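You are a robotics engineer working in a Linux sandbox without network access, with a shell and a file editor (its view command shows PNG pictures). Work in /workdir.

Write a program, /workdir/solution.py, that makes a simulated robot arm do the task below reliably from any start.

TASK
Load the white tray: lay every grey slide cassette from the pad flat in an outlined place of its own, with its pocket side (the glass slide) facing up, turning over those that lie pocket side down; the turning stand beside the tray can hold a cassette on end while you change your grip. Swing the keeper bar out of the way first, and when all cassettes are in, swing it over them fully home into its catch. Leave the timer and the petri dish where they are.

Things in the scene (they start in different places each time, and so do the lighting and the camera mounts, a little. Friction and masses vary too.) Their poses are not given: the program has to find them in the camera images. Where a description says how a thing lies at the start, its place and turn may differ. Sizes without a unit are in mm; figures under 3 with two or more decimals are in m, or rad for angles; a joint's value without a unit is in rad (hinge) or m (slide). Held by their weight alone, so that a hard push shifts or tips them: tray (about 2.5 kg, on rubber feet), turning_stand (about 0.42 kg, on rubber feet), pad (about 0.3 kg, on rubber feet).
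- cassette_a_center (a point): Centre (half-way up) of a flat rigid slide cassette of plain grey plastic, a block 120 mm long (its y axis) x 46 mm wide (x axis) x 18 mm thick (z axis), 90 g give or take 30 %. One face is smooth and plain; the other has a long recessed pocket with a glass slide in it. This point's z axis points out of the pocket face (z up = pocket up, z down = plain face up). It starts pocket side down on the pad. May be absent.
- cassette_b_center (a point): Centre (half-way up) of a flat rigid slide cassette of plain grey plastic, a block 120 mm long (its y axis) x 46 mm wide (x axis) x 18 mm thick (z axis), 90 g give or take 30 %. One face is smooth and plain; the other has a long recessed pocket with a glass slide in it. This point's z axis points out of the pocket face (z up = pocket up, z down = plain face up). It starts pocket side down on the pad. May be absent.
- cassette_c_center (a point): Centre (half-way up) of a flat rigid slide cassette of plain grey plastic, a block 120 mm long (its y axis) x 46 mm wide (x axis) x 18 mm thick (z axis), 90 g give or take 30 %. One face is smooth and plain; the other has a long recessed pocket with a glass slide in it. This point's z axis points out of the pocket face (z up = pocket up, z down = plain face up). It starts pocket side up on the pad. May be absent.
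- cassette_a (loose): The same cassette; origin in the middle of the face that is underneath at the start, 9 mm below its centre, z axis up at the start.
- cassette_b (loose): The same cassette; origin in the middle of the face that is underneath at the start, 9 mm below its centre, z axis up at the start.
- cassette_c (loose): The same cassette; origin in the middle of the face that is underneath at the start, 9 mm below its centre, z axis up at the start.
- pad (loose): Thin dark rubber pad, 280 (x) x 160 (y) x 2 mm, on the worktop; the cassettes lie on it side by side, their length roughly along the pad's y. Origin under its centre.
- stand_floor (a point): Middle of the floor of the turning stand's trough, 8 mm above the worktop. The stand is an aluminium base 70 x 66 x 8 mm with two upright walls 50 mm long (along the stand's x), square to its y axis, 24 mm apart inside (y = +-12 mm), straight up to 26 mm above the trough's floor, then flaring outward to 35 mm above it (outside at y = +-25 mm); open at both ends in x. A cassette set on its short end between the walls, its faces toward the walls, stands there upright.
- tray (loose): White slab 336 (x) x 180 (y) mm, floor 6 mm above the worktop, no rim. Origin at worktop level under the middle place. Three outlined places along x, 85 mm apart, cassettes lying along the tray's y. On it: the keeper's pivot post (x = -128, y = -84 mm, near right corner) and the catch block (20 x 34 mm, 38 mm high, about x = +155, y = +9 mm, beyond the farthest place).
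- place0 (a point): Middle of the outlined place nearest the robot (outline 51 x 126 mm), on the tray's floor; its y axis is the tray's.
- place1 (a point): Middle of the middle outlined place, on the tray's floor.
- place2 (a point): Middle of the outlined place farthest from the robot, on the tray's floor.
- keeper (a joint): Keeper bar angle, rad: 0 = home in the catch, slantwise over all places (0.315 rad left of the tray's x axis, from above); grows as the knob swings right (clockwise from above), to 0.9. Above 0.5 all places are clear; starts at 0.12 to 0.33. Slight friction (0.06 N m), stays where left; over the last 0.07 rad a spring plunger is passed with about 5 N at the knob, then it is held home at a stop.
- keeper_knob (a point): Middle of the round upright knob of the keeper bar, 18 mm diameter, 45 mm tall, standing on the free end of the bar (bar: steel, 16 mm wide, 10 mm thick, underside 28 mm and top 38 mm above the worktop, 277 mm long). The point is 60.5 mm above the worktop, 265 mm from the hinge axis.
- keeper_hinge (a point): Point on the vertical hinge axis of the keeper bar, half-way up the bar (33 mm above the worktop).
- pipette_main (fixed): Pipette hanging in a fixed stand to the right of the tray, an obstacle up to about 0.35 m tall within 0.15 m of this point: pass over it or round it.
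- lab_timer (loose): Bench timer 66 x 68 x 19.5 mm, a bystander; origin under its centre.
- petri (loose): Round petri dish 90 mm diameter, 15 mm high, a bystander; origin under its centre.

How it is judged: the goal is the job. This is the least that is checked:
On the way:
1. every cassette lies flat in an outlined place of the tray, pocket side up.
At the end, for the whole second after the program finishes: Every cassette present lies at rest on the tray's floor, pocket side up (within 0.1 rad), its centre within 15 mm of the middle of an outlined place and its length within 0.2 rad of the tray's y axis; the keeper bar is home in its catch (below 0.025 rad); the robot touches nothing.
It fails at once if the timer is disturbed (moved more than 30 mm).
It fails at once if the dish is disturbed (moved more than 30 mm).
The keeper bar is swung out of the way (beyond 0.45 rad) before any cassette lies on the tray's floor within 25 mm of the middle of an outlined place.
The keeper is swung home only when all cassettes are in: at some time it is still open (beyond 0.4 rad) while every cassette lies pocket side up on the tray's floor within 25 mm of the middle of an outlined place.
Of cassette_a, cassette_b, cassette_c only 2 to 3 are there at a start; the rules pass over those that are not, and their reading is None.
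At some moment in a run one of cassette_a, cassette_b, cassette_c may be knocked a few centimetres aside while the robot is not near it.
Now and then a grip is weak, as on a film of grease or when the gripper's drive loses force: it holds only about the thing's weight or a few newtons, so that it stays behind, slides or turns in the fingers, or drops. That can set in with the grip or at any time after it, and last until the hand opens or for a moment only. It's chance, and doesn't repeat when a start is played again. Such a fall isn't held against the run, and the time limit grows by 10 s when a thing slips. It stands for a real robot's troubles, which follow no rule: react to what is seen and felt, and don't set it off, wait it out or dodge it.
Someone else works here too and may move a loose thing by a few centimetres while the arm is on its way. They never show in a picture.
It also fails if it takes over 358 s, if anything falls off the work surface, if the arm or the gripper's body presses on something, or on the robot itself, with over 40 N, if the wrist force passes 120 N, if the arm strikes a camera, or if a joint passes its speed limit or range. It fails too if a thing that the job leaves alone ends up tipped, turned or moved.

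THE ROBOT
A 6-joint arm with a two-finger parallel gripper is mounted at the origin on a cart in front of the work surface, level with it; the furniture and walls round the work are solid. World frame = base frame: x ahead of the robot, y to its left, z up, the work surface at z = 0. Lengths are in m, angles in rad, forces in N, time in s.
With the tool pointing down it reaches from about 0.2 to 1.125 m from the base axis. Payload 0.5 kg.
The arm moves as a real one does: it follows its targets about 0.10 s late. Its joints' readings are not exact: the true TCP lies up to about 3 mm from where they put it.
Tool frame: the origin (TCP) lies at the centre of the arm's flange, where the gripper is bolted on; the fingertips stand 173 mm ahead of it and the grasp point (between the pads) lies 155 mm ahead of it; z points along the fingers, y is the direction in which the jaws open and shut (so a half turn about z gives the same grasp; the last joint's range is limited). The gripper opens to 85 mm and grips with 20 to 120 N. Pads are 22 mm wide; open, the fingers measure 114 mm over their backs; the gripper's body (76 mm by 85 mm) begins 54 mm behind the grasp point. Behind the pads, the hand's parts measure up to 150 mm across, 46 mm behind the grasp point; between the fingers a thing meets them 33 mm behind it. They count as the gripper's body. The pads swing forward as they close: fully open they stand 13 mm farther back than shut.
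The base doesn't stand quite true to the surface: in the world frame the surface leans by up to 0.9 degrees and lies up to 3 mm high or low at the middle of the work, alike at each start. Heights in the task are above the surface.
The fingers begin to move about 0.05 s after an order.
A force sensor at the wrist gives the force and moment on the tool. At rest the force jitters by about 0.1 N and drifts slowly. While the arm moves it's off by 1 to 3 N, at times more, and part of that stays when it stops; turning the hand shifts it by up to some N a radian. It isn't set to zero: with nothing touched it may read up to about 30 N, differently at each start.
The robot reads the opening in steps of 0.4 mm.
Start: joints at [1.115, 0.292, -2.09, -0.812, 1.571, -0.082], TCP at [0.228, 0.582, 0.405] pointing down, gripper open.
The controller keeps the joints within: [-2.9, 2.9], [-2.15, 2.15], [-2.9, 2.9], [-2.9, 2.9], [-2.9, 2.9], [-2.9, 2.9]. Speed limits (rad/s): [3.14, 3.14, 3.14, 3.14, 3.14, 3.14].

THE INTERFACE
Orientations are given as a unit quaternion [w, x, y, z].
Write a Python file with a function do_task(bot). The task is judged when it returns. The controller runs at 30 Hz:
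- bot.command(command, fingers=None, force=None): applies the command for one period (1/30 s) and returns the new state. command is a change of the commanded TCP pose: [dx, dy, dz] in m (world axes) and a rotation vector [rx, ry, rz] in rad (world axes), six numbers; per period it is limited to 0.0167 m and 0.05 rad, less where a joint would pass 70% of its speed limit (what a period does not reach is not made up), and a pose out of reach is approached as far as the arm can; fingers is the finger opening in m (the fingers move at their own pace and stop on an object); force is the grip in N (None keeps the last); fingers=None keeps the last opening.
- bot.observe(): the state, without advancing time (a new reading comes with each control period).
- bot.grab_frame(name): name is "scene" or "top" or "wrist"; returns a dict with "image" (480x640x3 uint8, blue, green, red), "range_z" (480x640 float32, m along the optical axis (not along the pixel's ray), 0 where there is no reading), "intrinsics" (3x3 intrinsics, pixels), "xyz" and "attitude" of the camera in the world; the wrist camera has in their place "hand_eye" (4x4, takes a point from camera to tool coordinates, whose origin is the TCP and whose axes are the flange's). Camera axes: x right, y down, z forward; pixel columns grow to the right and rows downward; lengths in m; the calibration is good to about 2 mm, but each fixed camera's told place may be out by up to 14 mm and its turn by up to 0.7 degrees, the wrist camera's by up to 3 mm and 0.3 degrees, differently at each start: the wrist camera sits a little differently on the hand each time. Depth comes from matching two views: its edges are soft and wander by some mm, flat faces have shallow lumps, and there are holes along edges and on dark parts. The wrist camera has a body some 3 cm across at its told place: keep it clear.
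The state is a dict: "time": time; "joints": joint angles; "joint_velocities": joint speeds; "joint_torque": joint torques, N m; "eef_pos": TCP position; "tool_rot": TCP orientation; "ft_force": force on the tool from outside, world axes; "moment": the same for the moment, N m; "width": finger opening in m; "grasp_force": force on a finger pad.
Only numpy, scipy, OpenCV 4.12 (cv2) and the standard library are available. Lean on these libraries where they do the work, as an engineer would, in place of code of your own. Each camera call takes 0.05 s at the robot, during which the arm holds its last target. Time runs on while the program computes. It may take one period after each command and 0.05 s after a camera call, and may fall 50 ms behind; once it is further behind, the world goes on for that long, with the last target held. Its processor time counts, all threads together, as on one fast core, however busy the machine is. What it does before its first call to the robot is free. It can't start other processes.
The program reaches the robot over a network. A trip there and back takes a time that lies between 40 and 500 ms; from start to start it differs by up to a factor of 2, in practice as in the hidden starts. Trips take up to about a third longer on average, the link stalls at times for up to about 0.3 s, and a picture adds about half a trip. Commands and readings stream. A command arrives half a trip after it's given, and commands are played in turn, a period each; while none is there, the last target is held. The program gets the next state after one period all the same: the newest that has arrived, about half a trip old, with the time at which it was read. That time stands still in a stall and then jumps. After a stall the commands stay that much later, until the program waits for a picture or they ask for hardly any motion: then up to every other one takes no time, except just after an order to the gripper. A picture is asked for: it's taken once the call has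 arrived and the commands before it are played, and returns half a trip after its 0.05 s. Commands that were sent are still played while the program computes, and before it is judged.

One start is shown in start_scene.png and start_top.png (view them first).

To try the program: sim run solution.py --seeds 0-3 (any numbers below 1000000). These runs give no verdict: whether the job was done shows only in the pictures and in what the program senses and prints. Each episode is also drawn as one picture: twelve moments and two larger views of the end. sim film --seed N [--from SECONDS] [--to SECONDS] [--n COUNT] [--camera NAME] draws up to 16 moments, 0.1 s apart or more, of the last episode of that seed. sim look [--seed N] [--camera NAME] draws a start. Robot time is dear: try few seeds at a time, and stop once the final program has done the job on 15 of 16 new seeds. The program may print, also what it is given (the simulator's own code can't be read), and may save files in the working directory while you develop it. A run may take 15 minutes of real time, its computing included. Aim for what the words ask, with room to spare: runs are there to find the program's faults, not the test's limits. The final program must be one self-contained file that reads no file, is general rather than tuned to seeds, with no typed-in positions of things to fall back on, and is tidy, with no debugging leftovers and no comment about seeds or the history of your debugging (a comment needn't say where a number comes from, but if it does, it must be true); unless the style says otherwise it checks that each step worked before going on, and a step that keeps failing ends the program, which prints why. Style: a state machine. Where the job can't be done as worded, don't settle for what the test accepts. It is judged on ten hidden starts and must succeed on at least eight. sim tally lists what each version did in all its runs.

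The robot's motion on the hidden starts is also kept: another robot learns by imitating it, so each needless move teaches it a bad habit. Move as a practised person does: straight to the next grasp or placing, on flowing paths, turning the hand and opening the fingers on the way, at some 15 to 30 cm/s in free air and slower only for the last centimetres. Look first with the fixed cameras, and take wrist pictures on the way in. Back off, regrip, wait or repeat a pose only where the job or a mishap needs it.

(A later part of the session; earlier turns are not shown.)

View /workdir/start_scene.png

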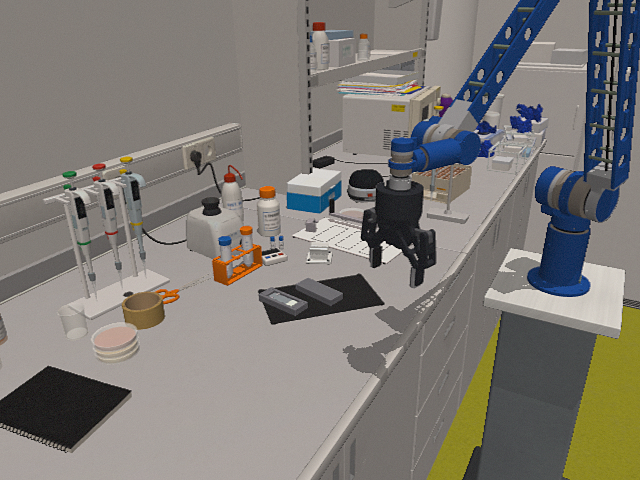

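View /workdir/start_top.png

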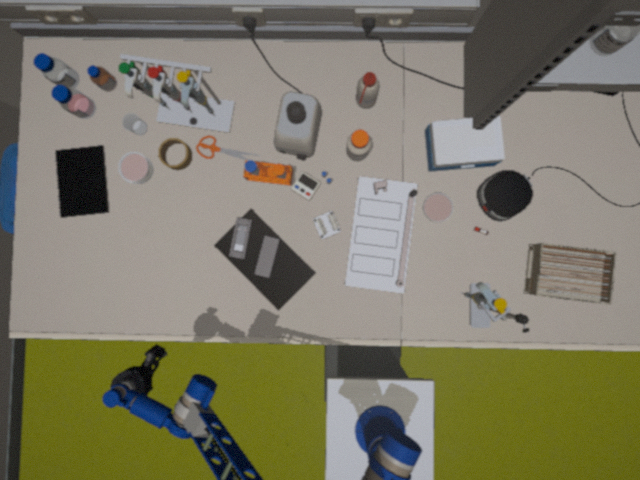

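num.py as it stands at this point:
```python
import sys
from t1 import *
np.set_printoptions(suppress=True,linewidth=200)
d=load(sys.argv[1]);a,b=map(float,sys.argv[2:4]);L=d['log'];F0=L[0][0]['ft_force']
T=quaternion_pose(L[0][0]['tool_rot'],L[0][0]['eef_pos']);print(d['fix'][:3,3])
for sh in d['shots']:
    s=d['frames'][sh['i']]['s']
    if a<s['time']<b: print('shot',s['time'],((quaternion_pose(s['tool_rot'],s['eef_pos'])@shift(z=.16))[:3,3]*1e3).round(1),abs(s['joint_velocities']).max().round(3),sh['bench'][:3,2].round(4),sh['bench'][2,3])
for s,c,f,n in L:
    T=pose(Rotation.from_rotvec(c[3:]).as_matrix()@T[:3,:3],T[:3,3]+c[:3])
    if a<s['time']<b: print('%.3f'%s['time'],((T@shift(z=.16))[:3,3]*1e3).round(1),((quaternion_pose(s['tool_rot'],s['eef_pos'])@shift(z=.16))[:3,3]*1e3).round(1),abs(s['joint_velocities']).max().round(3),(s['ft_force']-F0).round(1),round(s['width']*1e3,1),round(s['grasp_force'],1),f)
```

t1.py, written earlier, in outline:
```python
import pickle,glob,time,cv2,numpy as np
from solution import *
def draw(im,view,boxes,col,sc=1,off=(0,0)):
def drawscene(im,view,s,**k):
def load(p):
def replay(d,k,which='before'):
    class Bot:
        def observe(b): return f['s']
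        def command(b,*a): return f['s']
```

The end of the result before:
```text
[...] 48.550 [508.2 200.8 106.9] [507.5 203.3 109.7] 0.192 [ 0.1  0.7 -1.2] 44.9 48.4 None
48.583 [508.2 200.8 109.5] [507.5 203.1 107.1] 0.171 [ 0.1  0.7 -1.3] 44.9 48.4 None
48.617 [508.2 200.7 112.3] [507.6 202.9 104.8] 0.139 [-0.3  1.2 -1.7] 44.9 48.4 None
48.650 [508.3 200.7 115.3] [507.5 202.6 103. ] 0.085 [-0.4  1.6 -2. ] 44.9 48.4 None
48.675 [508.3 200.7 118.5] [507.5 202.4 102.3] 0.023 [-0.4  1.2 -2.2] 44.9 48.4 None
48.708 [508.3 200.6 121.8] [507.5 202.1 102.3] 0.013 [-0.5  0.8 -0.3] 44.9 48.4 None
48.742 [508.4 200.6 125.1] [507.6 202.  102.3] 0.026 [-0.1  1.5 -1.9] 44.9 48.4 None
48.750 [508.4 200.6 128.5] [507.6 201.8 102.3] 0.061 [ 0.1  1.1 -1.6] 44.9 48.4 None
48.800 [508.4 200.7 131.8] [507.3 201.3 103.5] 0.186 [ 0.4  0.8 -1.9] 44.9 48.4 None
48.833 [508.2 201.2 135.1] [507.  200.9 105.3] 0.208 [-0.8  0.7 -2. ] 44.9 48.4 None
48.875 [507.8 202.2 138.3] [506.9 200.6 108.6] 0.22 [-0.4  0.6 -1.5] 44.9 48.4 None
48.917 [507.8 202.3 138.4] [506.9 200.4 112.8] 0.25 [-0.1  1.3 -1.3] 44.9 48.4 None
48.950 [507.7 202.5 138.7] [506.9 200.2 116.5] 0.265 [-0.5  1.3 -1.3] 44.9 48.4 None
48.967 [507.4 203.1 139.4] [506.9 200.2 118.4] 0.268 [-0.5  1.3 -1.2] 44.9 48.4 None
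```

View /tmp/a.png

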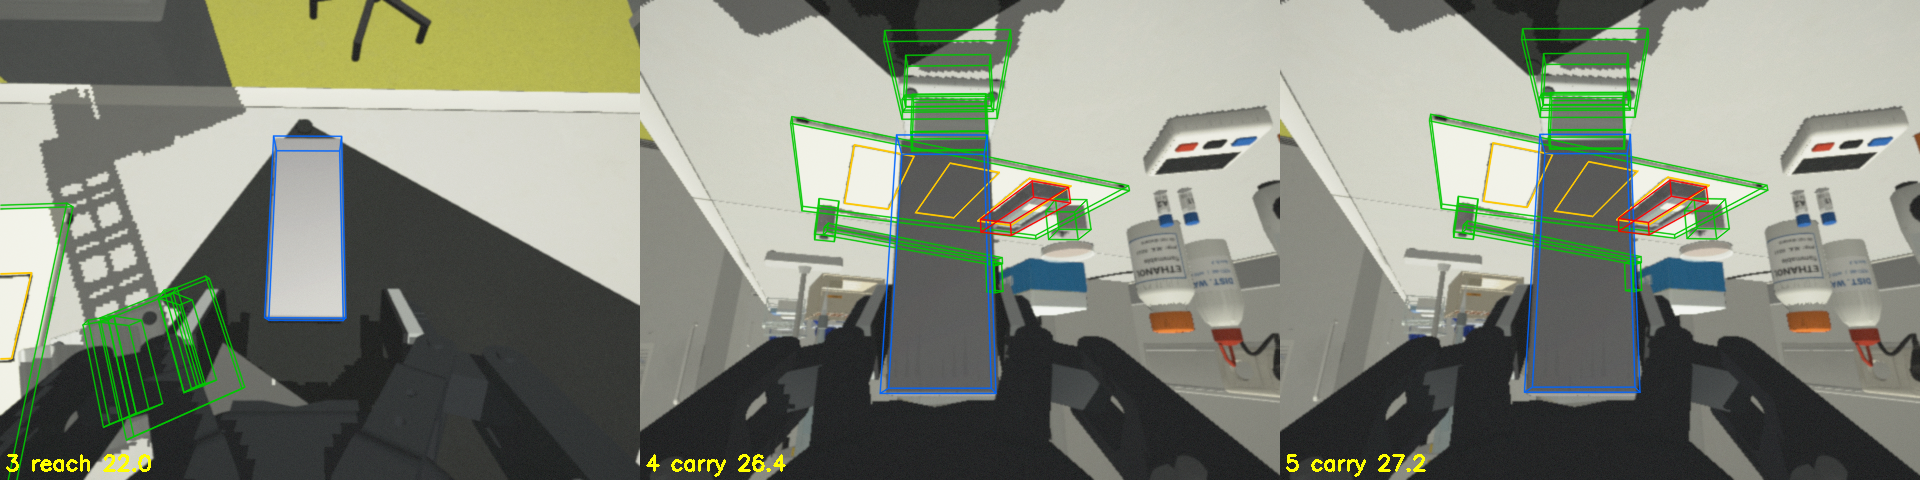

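```bash
cd /workdir; python3 show.py runs/1_* 4 16; python3 num.py runs/1_* 38.2 39.9 | awk 'NR%2==0'; cat > t6.py <<'E'
from t1 import *
np.set_printoptions(suppress=True,precision=4,linewidth=200)
for r in '13':
  d=load(glob.glob('runs/%s_*'%r)[0]);L=d['log']
  T=planar(.228,.582,1.197,.4047)@FLIP;H=[]
  for s,c,f,n in L:
    T=pose(Rotation.from_rotvec(c[3:]).as_matrix()@T[:3,:3],T[:3,3]+c[:3]);H.append(T@shift(z=.16))
  qc=solve_arm(np.array(H))[0];q=np.array([l[0]['joints'] for l in L]);v=np.diff(qc,axis=0,prepend=qc[:1])*30
  for j in range(6):
    N=36;X=np.column_stack([np.roll(v[:,j],k) for k in range(0,N)]+[np.ones(len(v))])[N:];y=(qc-q)[N:,j]
    B=np.array([np.interp(np.arange(N),np.arange(0,N+1,3),e) for e in np.eye(13)]).T;X=np.c_[X[:,:-1]@B,X[:,-1]]
    w=np.linalg.lstsq(X,y)[0];print(j,(w[:-1]*30).round(2),'lag %.3f'%(B@w[:-1]).sum(),'res %.4f'%np.median(abs(X@w-y)),round(w[-1],4))
E
python3 t6.py
```

View /tmp/a.png

```text
0.0 survey 
0.0 open_keeper 
7.4 reach [383.8 378.1  19.7] [ 7. 25.  0.] open 0.068 tray
11.0 grasp [381.3 375.5  20.2] [ 6. 25. -0.] open 0.068 tray
12.5 carry 
15.3 set_down [617.5  16.2  24. ] [-90.  25.  -0.] open 0.06 tray
16.6 reach [414.  540.6  20.9] [ -0. -35.  -0.] open 0.068 stand
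20.2 grasp [412.2 540.5  20.9] [  0. -35.  -0.] open 0.068 stand
21.6 carry 
25.1 set_down [507.1 308.6  97. ] [113.  55.  -0.] open 0.068 stand
26.4 reach [513.4 291.2  96. ] [113. -55.   0.] open 0.068 tray
29.6 grasp [513.4 291.8  96.7] [114. -55.  -1.] open 0.068 tray
31.2 carry 
34.0 set_down [528.2  79.1  25.4] [89. 32. -0.] open 0.068 tray
35.4 reach [619.   87.9  20.2] [88. -0.  1.] open 0.068 tray
37.3 grasp [620.6  87.   20.4] [89. -0.  0.] open 0.06 tray
38.8 carry 
39.7 PRINT 39.7 s, carry: the cassette slipped out of the jaws
39.7 reach [620.6  87.   20.4] [89. -0.  0.] open 0.06 tray
41.4 inspect 
43.9 PRINT 43.9 s, inspect: a cassette is not in its place
43.9 reach [6.158e+02 2.000e-01 2.040e+01] [-91.  -0.  -0.] open 0.068 tray
46.4 grasp [615.9  19.   20.4] [-91.  -0.   0.] open 0.055 tray
47.8 carry 
49.2 set_down [614.4  21.4  19.3] [-90.  -0.   0.] open 0.06 tray
50.5 inspect 
53.4 close_keeper 
59.9 PRINT 59.9 s, close_keeper: a cassette is not in its place
59.9 open_keeper 
65.0 reach [457.9  29.2  24.6] [-90.  35.   1.] open 0.068 tray
68.1 grasp [460.   27.8  24.8] [-91.  35.   0.] open 0.068 tray
69.6 carry 
71.1 set_down [443.4  17.8  23.7] [-91.  35.   0.] open 0.068 tray
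72.4 inspect 
75.3 close_keeper 
82.0 PRINT Done after 82.0 s: 2 cassettes in, keeper home.
82.0 PRINT /workdir/runs/1_1410.pkl keeper 0.0042 [[-82.4, -1.2, 15.2, -0.002, 1], [89.8, 0.1, 15.3, -0.008, 1]]
38.233 [621.   85.7  19.3] [622.9  86.3  31.2] 0.172 [-0.7 -0.2  0.3] 59.9 0.0 None
38.300 [620.9  85.8  18.2] [622.1  86.4  26.1] 0.125 [-0.4  0.6 -0.4] 59.9 0.0 None
38.375 [620.9  85.8  17.8] [621.6  86.5  22.2] 0.083 [-0.7 -0.3 -0.1] 59.9 0.0 None
38.442 [620.9  85.8  17.8] [621.4  86.5  20.2] 0.05 [-0.3  0.1  0.1] 59.9 0.0 None
38.508 [620.9  85.8  17.8] [621.3  86.6  19.2] 0.022 [-0.8  0.1 -0. ] 59.9 0.0 None
38.567 [620.9  85.8  17.8] [621.3  86.6  18.9] 0.009 [-0.4  0.4  0.2] 59.9 0.0 None
38.633 [620.9  85.8  17.8] [621.3  86.6  19. ] 0.004 [-0.6  0.5  0. ] 56.3 0.0 None
38.708 [620.9  85.8  17.8] [621.3  86.6  19. ] 0.125 [-4.2  0.3  8.9] 45.7 12.5 None
38.775 [620.9  85.8  17.8] [621.7  86.6  19.3] 0.023 [-1.3 -0.1  5.5] 44.9 48.4 None
38.833 [620.9  85.8  17.8] [621.7  86.6  19.3] 0.002 [-1.  -0.   3.7] 44.9 48.2 None
38.900 [620.9  85.7  18.6] [621.7  86.5  19.3] 0.009 [-0.8  0.   2.2] 44.9 48.0 None
38.958 [621.   85.7  21.4] [621.6  86.6  19.2] 0.007 [0.  0.4 0.2] 45.7 21.6 None
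39.033 [621.   85.6  27.1] [621.5  86.6  19.1] 0.005 [-0.4  0.1 -0.2] 45.7 5.9 None
39.100 [621.1  85.5  35.7] [621.3  86.6  19. ] 0.053 [-0.1  0.5  1.1] 45.7 5.1 None
39.175 [620.9  85.5  46.8] [619.8  86.5  18.7] 0.173 [-0.7  0.5 -1.2] 45.7 4.9 None
39.233 [620.3  85.6  59.8] [618.7  86.4  21.7] 0.215 [-1.2  0.9 -1.8] 45.7 4.5 None
39.292 [619.1  85.8  74.4] [618.6  86.4  28.6] 0.301 [-0.9  0.2 -1.2] 45.7 3.2 None
39.367 [617.8  86.   88.8] [619.1  86.4  41.5] 0.389 [-1.   0.2 -0.2] 39.8 0.0 None
39.442 [616.6  86.3 100.8] [619.3  86.4  56.8] 0.441 [-1.   0.3  0.3] 28.0 0.0 None
39.500 [615.9  86.4 108.3] [618.6  86.4  69.5] 0.46 [-1.4  0.3 -0.3] 18.9 0.0 None
39.567 [615.4  86.5 112.5] [617.6  86.5  84.2] 0.435 [-1.3  0.3  0.1] 7.9 0.0 None
39.625 [615.3  86.5 114.1] [616.9  86.8  95.6] 0.353 [0.6 0.9 0.9] 0.4 0.0 None
39.700 [615.3  86.5 114.1] [615.8  87.1 105.9] 0.22 [0.1 0.2 0.8] 0.0 0.0 None
39.767 [615.3  86.5 114.1] [615.2  87.2 111.3] 0.12 [-1.  -0.   0.5] 0.0 0.0 None
39.833 [615.3  86.5 114.1] [614.8  87.2 113.6] 0.04 [-0.4  0.3  0.2] 3.5 0.0 None
0 [-0.42  2.96 -1.61  2.65 -2.65  3.12 -3.51  3.94 -4.16  4.16 -3.77  3.27 -4.63] lag 0.257 res 0.0030 -0.0008
1 [ 0.89  1.22  0.66 -0.02  0.25 -0.04 -0.11  0.37 -0.59  0.86 -1.06  1.26 -2.24] lag 0.265 res 0.0042 -0.0018
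2 [ 1.12  0.94  0.82 -0.06  0.15  0.16 -0.34  0.63 -0.83  1.   -1.08  1.15 -1.97] lag 0.263 res 0.0025 -0.0019
3 [ 1.81  0.29  1.32 -0.26  0.77 -0.54  0.54 -0.25  0.15  0.08 -0.21  0.34 -0.7 ] lag 0.320 res 0.0068 0.0011
4 [ 1.1   0.91  1.53 -0.69  1.38 -0.57 -0.05  1.02 -1.61  2.01 -1.99  1.93 -2.83] lag 0.365 res 0.0024 0.0015
5 [ 1.13  0.75  1.08 -0.28  0.93 -0.93  0.98 -0.94  0.94 -0.98  1.09 -1.15  1.99] lag 0.290 res 0.0071 -0.0058
0 [ 0.84  1.14  0.98  0.32  0.14  0.04 -0.09  0.22 -0.35  0.5  -0.56  0.72 -1.38] lag 0.316 res 0.0030 0.0025
1 [ 1.04  1.07  1.01  0.23  0.17 -0.19  0.2  -0.13  0.12  0.06 -0.23  0.64 -1.43] lag 0.315 res 0.0041 -0.0009
2 [ 1.29  0.61  1.45 -0.18  0.2   0.05 -0.11  0.29 -0.39  0.58 -0.7   0.88 -1.62] lag 0.299 res 0.0020 -0.0003
3 [ 1.51  0.63  1.23 -0.    0.21  0.05 -0.08  0.18 -0.1   0.08  0.   -0.05  0.22] lag 0.323 res 0.0055 0.0007
4 [ 1.15  0.87  0.92  0.64 -0.65  1.13 -1.17  1.1  -0.95  0.92 -0.97  1.19 -2.05] lag 0.312 res 0.0014 -0.001
5 [ 0.96  1.1   0.78  0.44 -0.11  0.23 -0.09 -0.06  0.21 -0.28  0.46 -0.62  1.07] lag 0.307 res 0.0057 -0.0049
```

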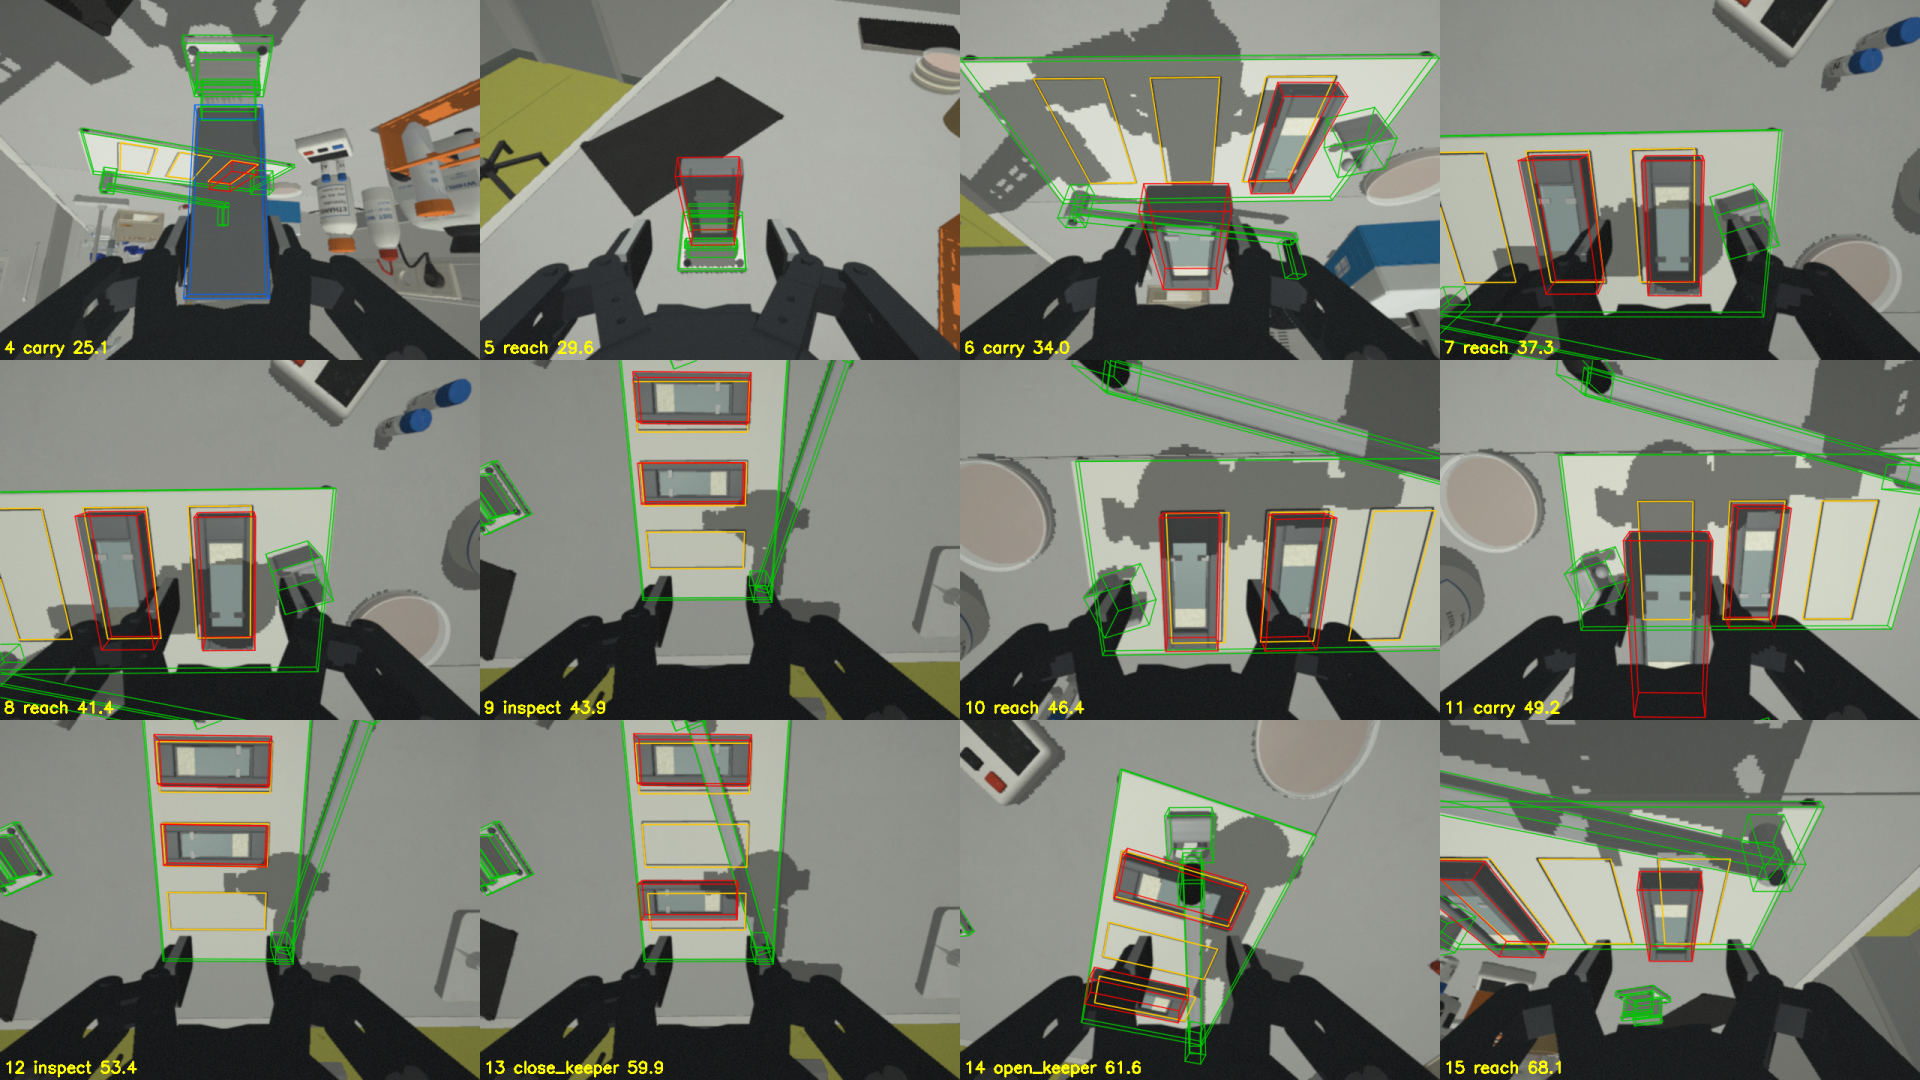

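```bash
cd /workdir; cat > t7.py <<'E'
from t1 import *
np.set_printoptions(suppress=True,precision=1,linewidth=200)
A=[]
for r,ks in (('1',(2,6,11,12)),('3',(2,7,14,17))):
  d=load(glob.glob('runs/%s_*'%r)[0])
  for k in ks:
    s,v,arm=replay(d,k,'after')
    x,y=np.mgrid[200:-200:-.5,110:-130:-.5]/1000;g=v.grey_at(apply(s.tray,np.dstack([x,y,0*x+.006]))).astype('uint8');im=cv2.cvtColor(g,8)
    def rect(cx,cy,hx,hy,c): cv2.rectangle(im,(int((110-cy-hy)*2),int((200-cx-hx)*2)),(int((110-cy+hy)*2),int((200-cx+hx)*2)),c)
    for p in(-85,0,85):rect(p,0,25.5,63,(0,200,255))
    rect(10,-14,168,90,(0,200,0));A.append(im);print(r,k,s.tray[:2,3]*1e3,round(yaw_of(s.tray),3),arm.bench[:3,2]*1e3,[(inv(s.tray)@c.pose)[:3,3]*1e3 for c in s.cassettes])
cv2.imwrite('/tmp/a.png',np.vstack([np.hstack(A[:4]),np.hstack(A[4:])]))
E
python3 t7.py; python3 num.py runs/1_* 48.6 50.8 | awk 'NR%3==2'
```

View /tmp/a.png

```text
1 2 [530.8  45.5] -0.009 [ -0.6 -15.8 999.9] [array([-93.2, 494.1,  11.3]), array([ 81.2,   1.4, 103.4])]
1 6 [526.7  45.2] -0.008 [ 18.3 -12.  999.8] [array([  1.5,  -6.6, 107.3]), array([91. , -1.6, 15. ])]
1 11 [529.5  45.5] -0.004 [  2.4 -15.7 999.9] [array([-0.3,  0.5, 15.2]), array([ 79.6,   0.7, 106.3])]
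1 12 [527.   46.9] -0.009 [  8.6 -18.9 999.8] [array([ 0.7,  0. , 15.2]), array([88.5,  0.1, 15.2])]
3 2 [597.4 -33.4] -0.119 [  9.5 -14.6 999.8] [array([ 86. ,   0.8, 108. ]), array([-198.3,  315.1,    6.7]), array([-157.8,  392.4,   11.5])]
3 7 [596.8 -33.8] -0.116 [ 10.1 -13.6 999.9] [array([84.2, -0.6, 15.1]), array([-198.5,  316. ,   11.3]), array([ -2.6,  -1.8, 107.1])]
3 14 [597.  -33.5] -0.117 [ 10.3 -13.7 999.9] [array([49.8, 30.7, 15. ]), array([-87.5,  -1.3, 105. ]), array([ 2.2,  0.8, 15. ])]
3 17 [597.1 -33.3] -0.121 [  7.8 -12.8 999.9] [array([82.7, -0.3, 15.2]), array([-83.2,  -0.8,  15. ]), array([-1.4, -1.7, 15.1])]
shot 49.2417 [609.3  20.4 108.3] 0.007 [ 0.0024 -0.0156  0.9999] -0.0012123790531391025
48.667 [610.7  20.5 107.2] [611.5  18.9  88.4] 0.314 [ 0.3 -4.5  0.1] 44.9 47.2 None
48.767 [610.6  20.5 108.3] [610.3  19.1 100. ] 0.184 [ 0.  -4.5 -0.9] 44.9 47.2 None
48.867 [610.6  20.5 108.4] [609.6  19.6 106. ] 0.076 [ 0.4 -4.4 -0.4] 44.9 47.2 None
48.967 [610.6  20.5 108.4] [609.4  20.  107.9] 0.019 [ 0.2 -4.2 -0.9] 44.9 47.2 None
49.350 [610.6  20.5 108.4] [609.3  20.5 108.5] 0.005 [ 0.1 -3.7 -0.9] 44.9 47.2 None
49.450 [610.7  20.5 106.2] [609.4  20.5 108.7] 0.002 [ 0.2 -4.  -0.6] 44.9 47.2 None
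49.550 [611.3  20.6  97.2] [609.3  20.5 108.7] 0.003 [ 0.3 -4.  -1. ] 44.9 47.2 None
49.658 [612.2  20.6  81.4] [610.5  20.4 109. ] 0.208 [ 0.3 -3.8  0.2] 44.9 47.2 None
49.750 [613.3  20.6  63.7] [612.9  20.4 103.6] 0.3 [ 0.2 -4.9  1.2] 44.9 47.2 None
49.850 [614.2  20.7  47.7] [615.1  20.3  88.9] 0.378 [ 0.3 -3.7 -0.9] 44.9 47.2 None
49.950 [614.5  20.8  35.2] [616.5  20.3  71.1] 0.385 [-0.2 -3.1 -0.9] 44.9 47.2 None
50.058 [614.5  20.9  26.3] [617.1  20.3  53.2] 0.319 [ 0.5 -3.3 -1.1] 44.9 47.2 None
50.150 [614.5  21.   20.4] [617.   20.4  40.9] 0.253 [ 0.1 -3.6 -0.8] 44.9 47.2 None
50.250 [614.5  21.   17.3] [616.4  20.6  30.5] 0.18 [ 0.6 -4.  -0.7] 44.9 47.2 None
50.358 [614.5  21.   16.2] [615.8  20.7  22.9] 0.108 [ 0.2 -4.3 -1.2] 44.9 47.2 None
50.450 [614.5  21.1  16. ] [615.4  20.8  19.4] 0.052 [ 0.4 -3.9 -1.2] 44.9 47.2 None
50.550 [614.5  21.1  16. ] [615.3  20.9  17.9] 0.014 [-0.  -3.7 -1.1] 44.9 47.2 0.06
50.642 [614.5  21.1  16. ] [615.3  20.9  17.7] 0.004 [ 0.2 -3.8 -1. ] 44.9 47.2 None
50.733 [614.5  21.1  16. ] [615.4  20.9  17.7] 0.006 [ 0.1 -4.   0.3] 52.0 0.0 None
50.733 [614.5  21.1  16. ] [615.4  20.9  17.7] 0.006 [ 0.1 -4.   0.3] 52.0 0.0 None
```

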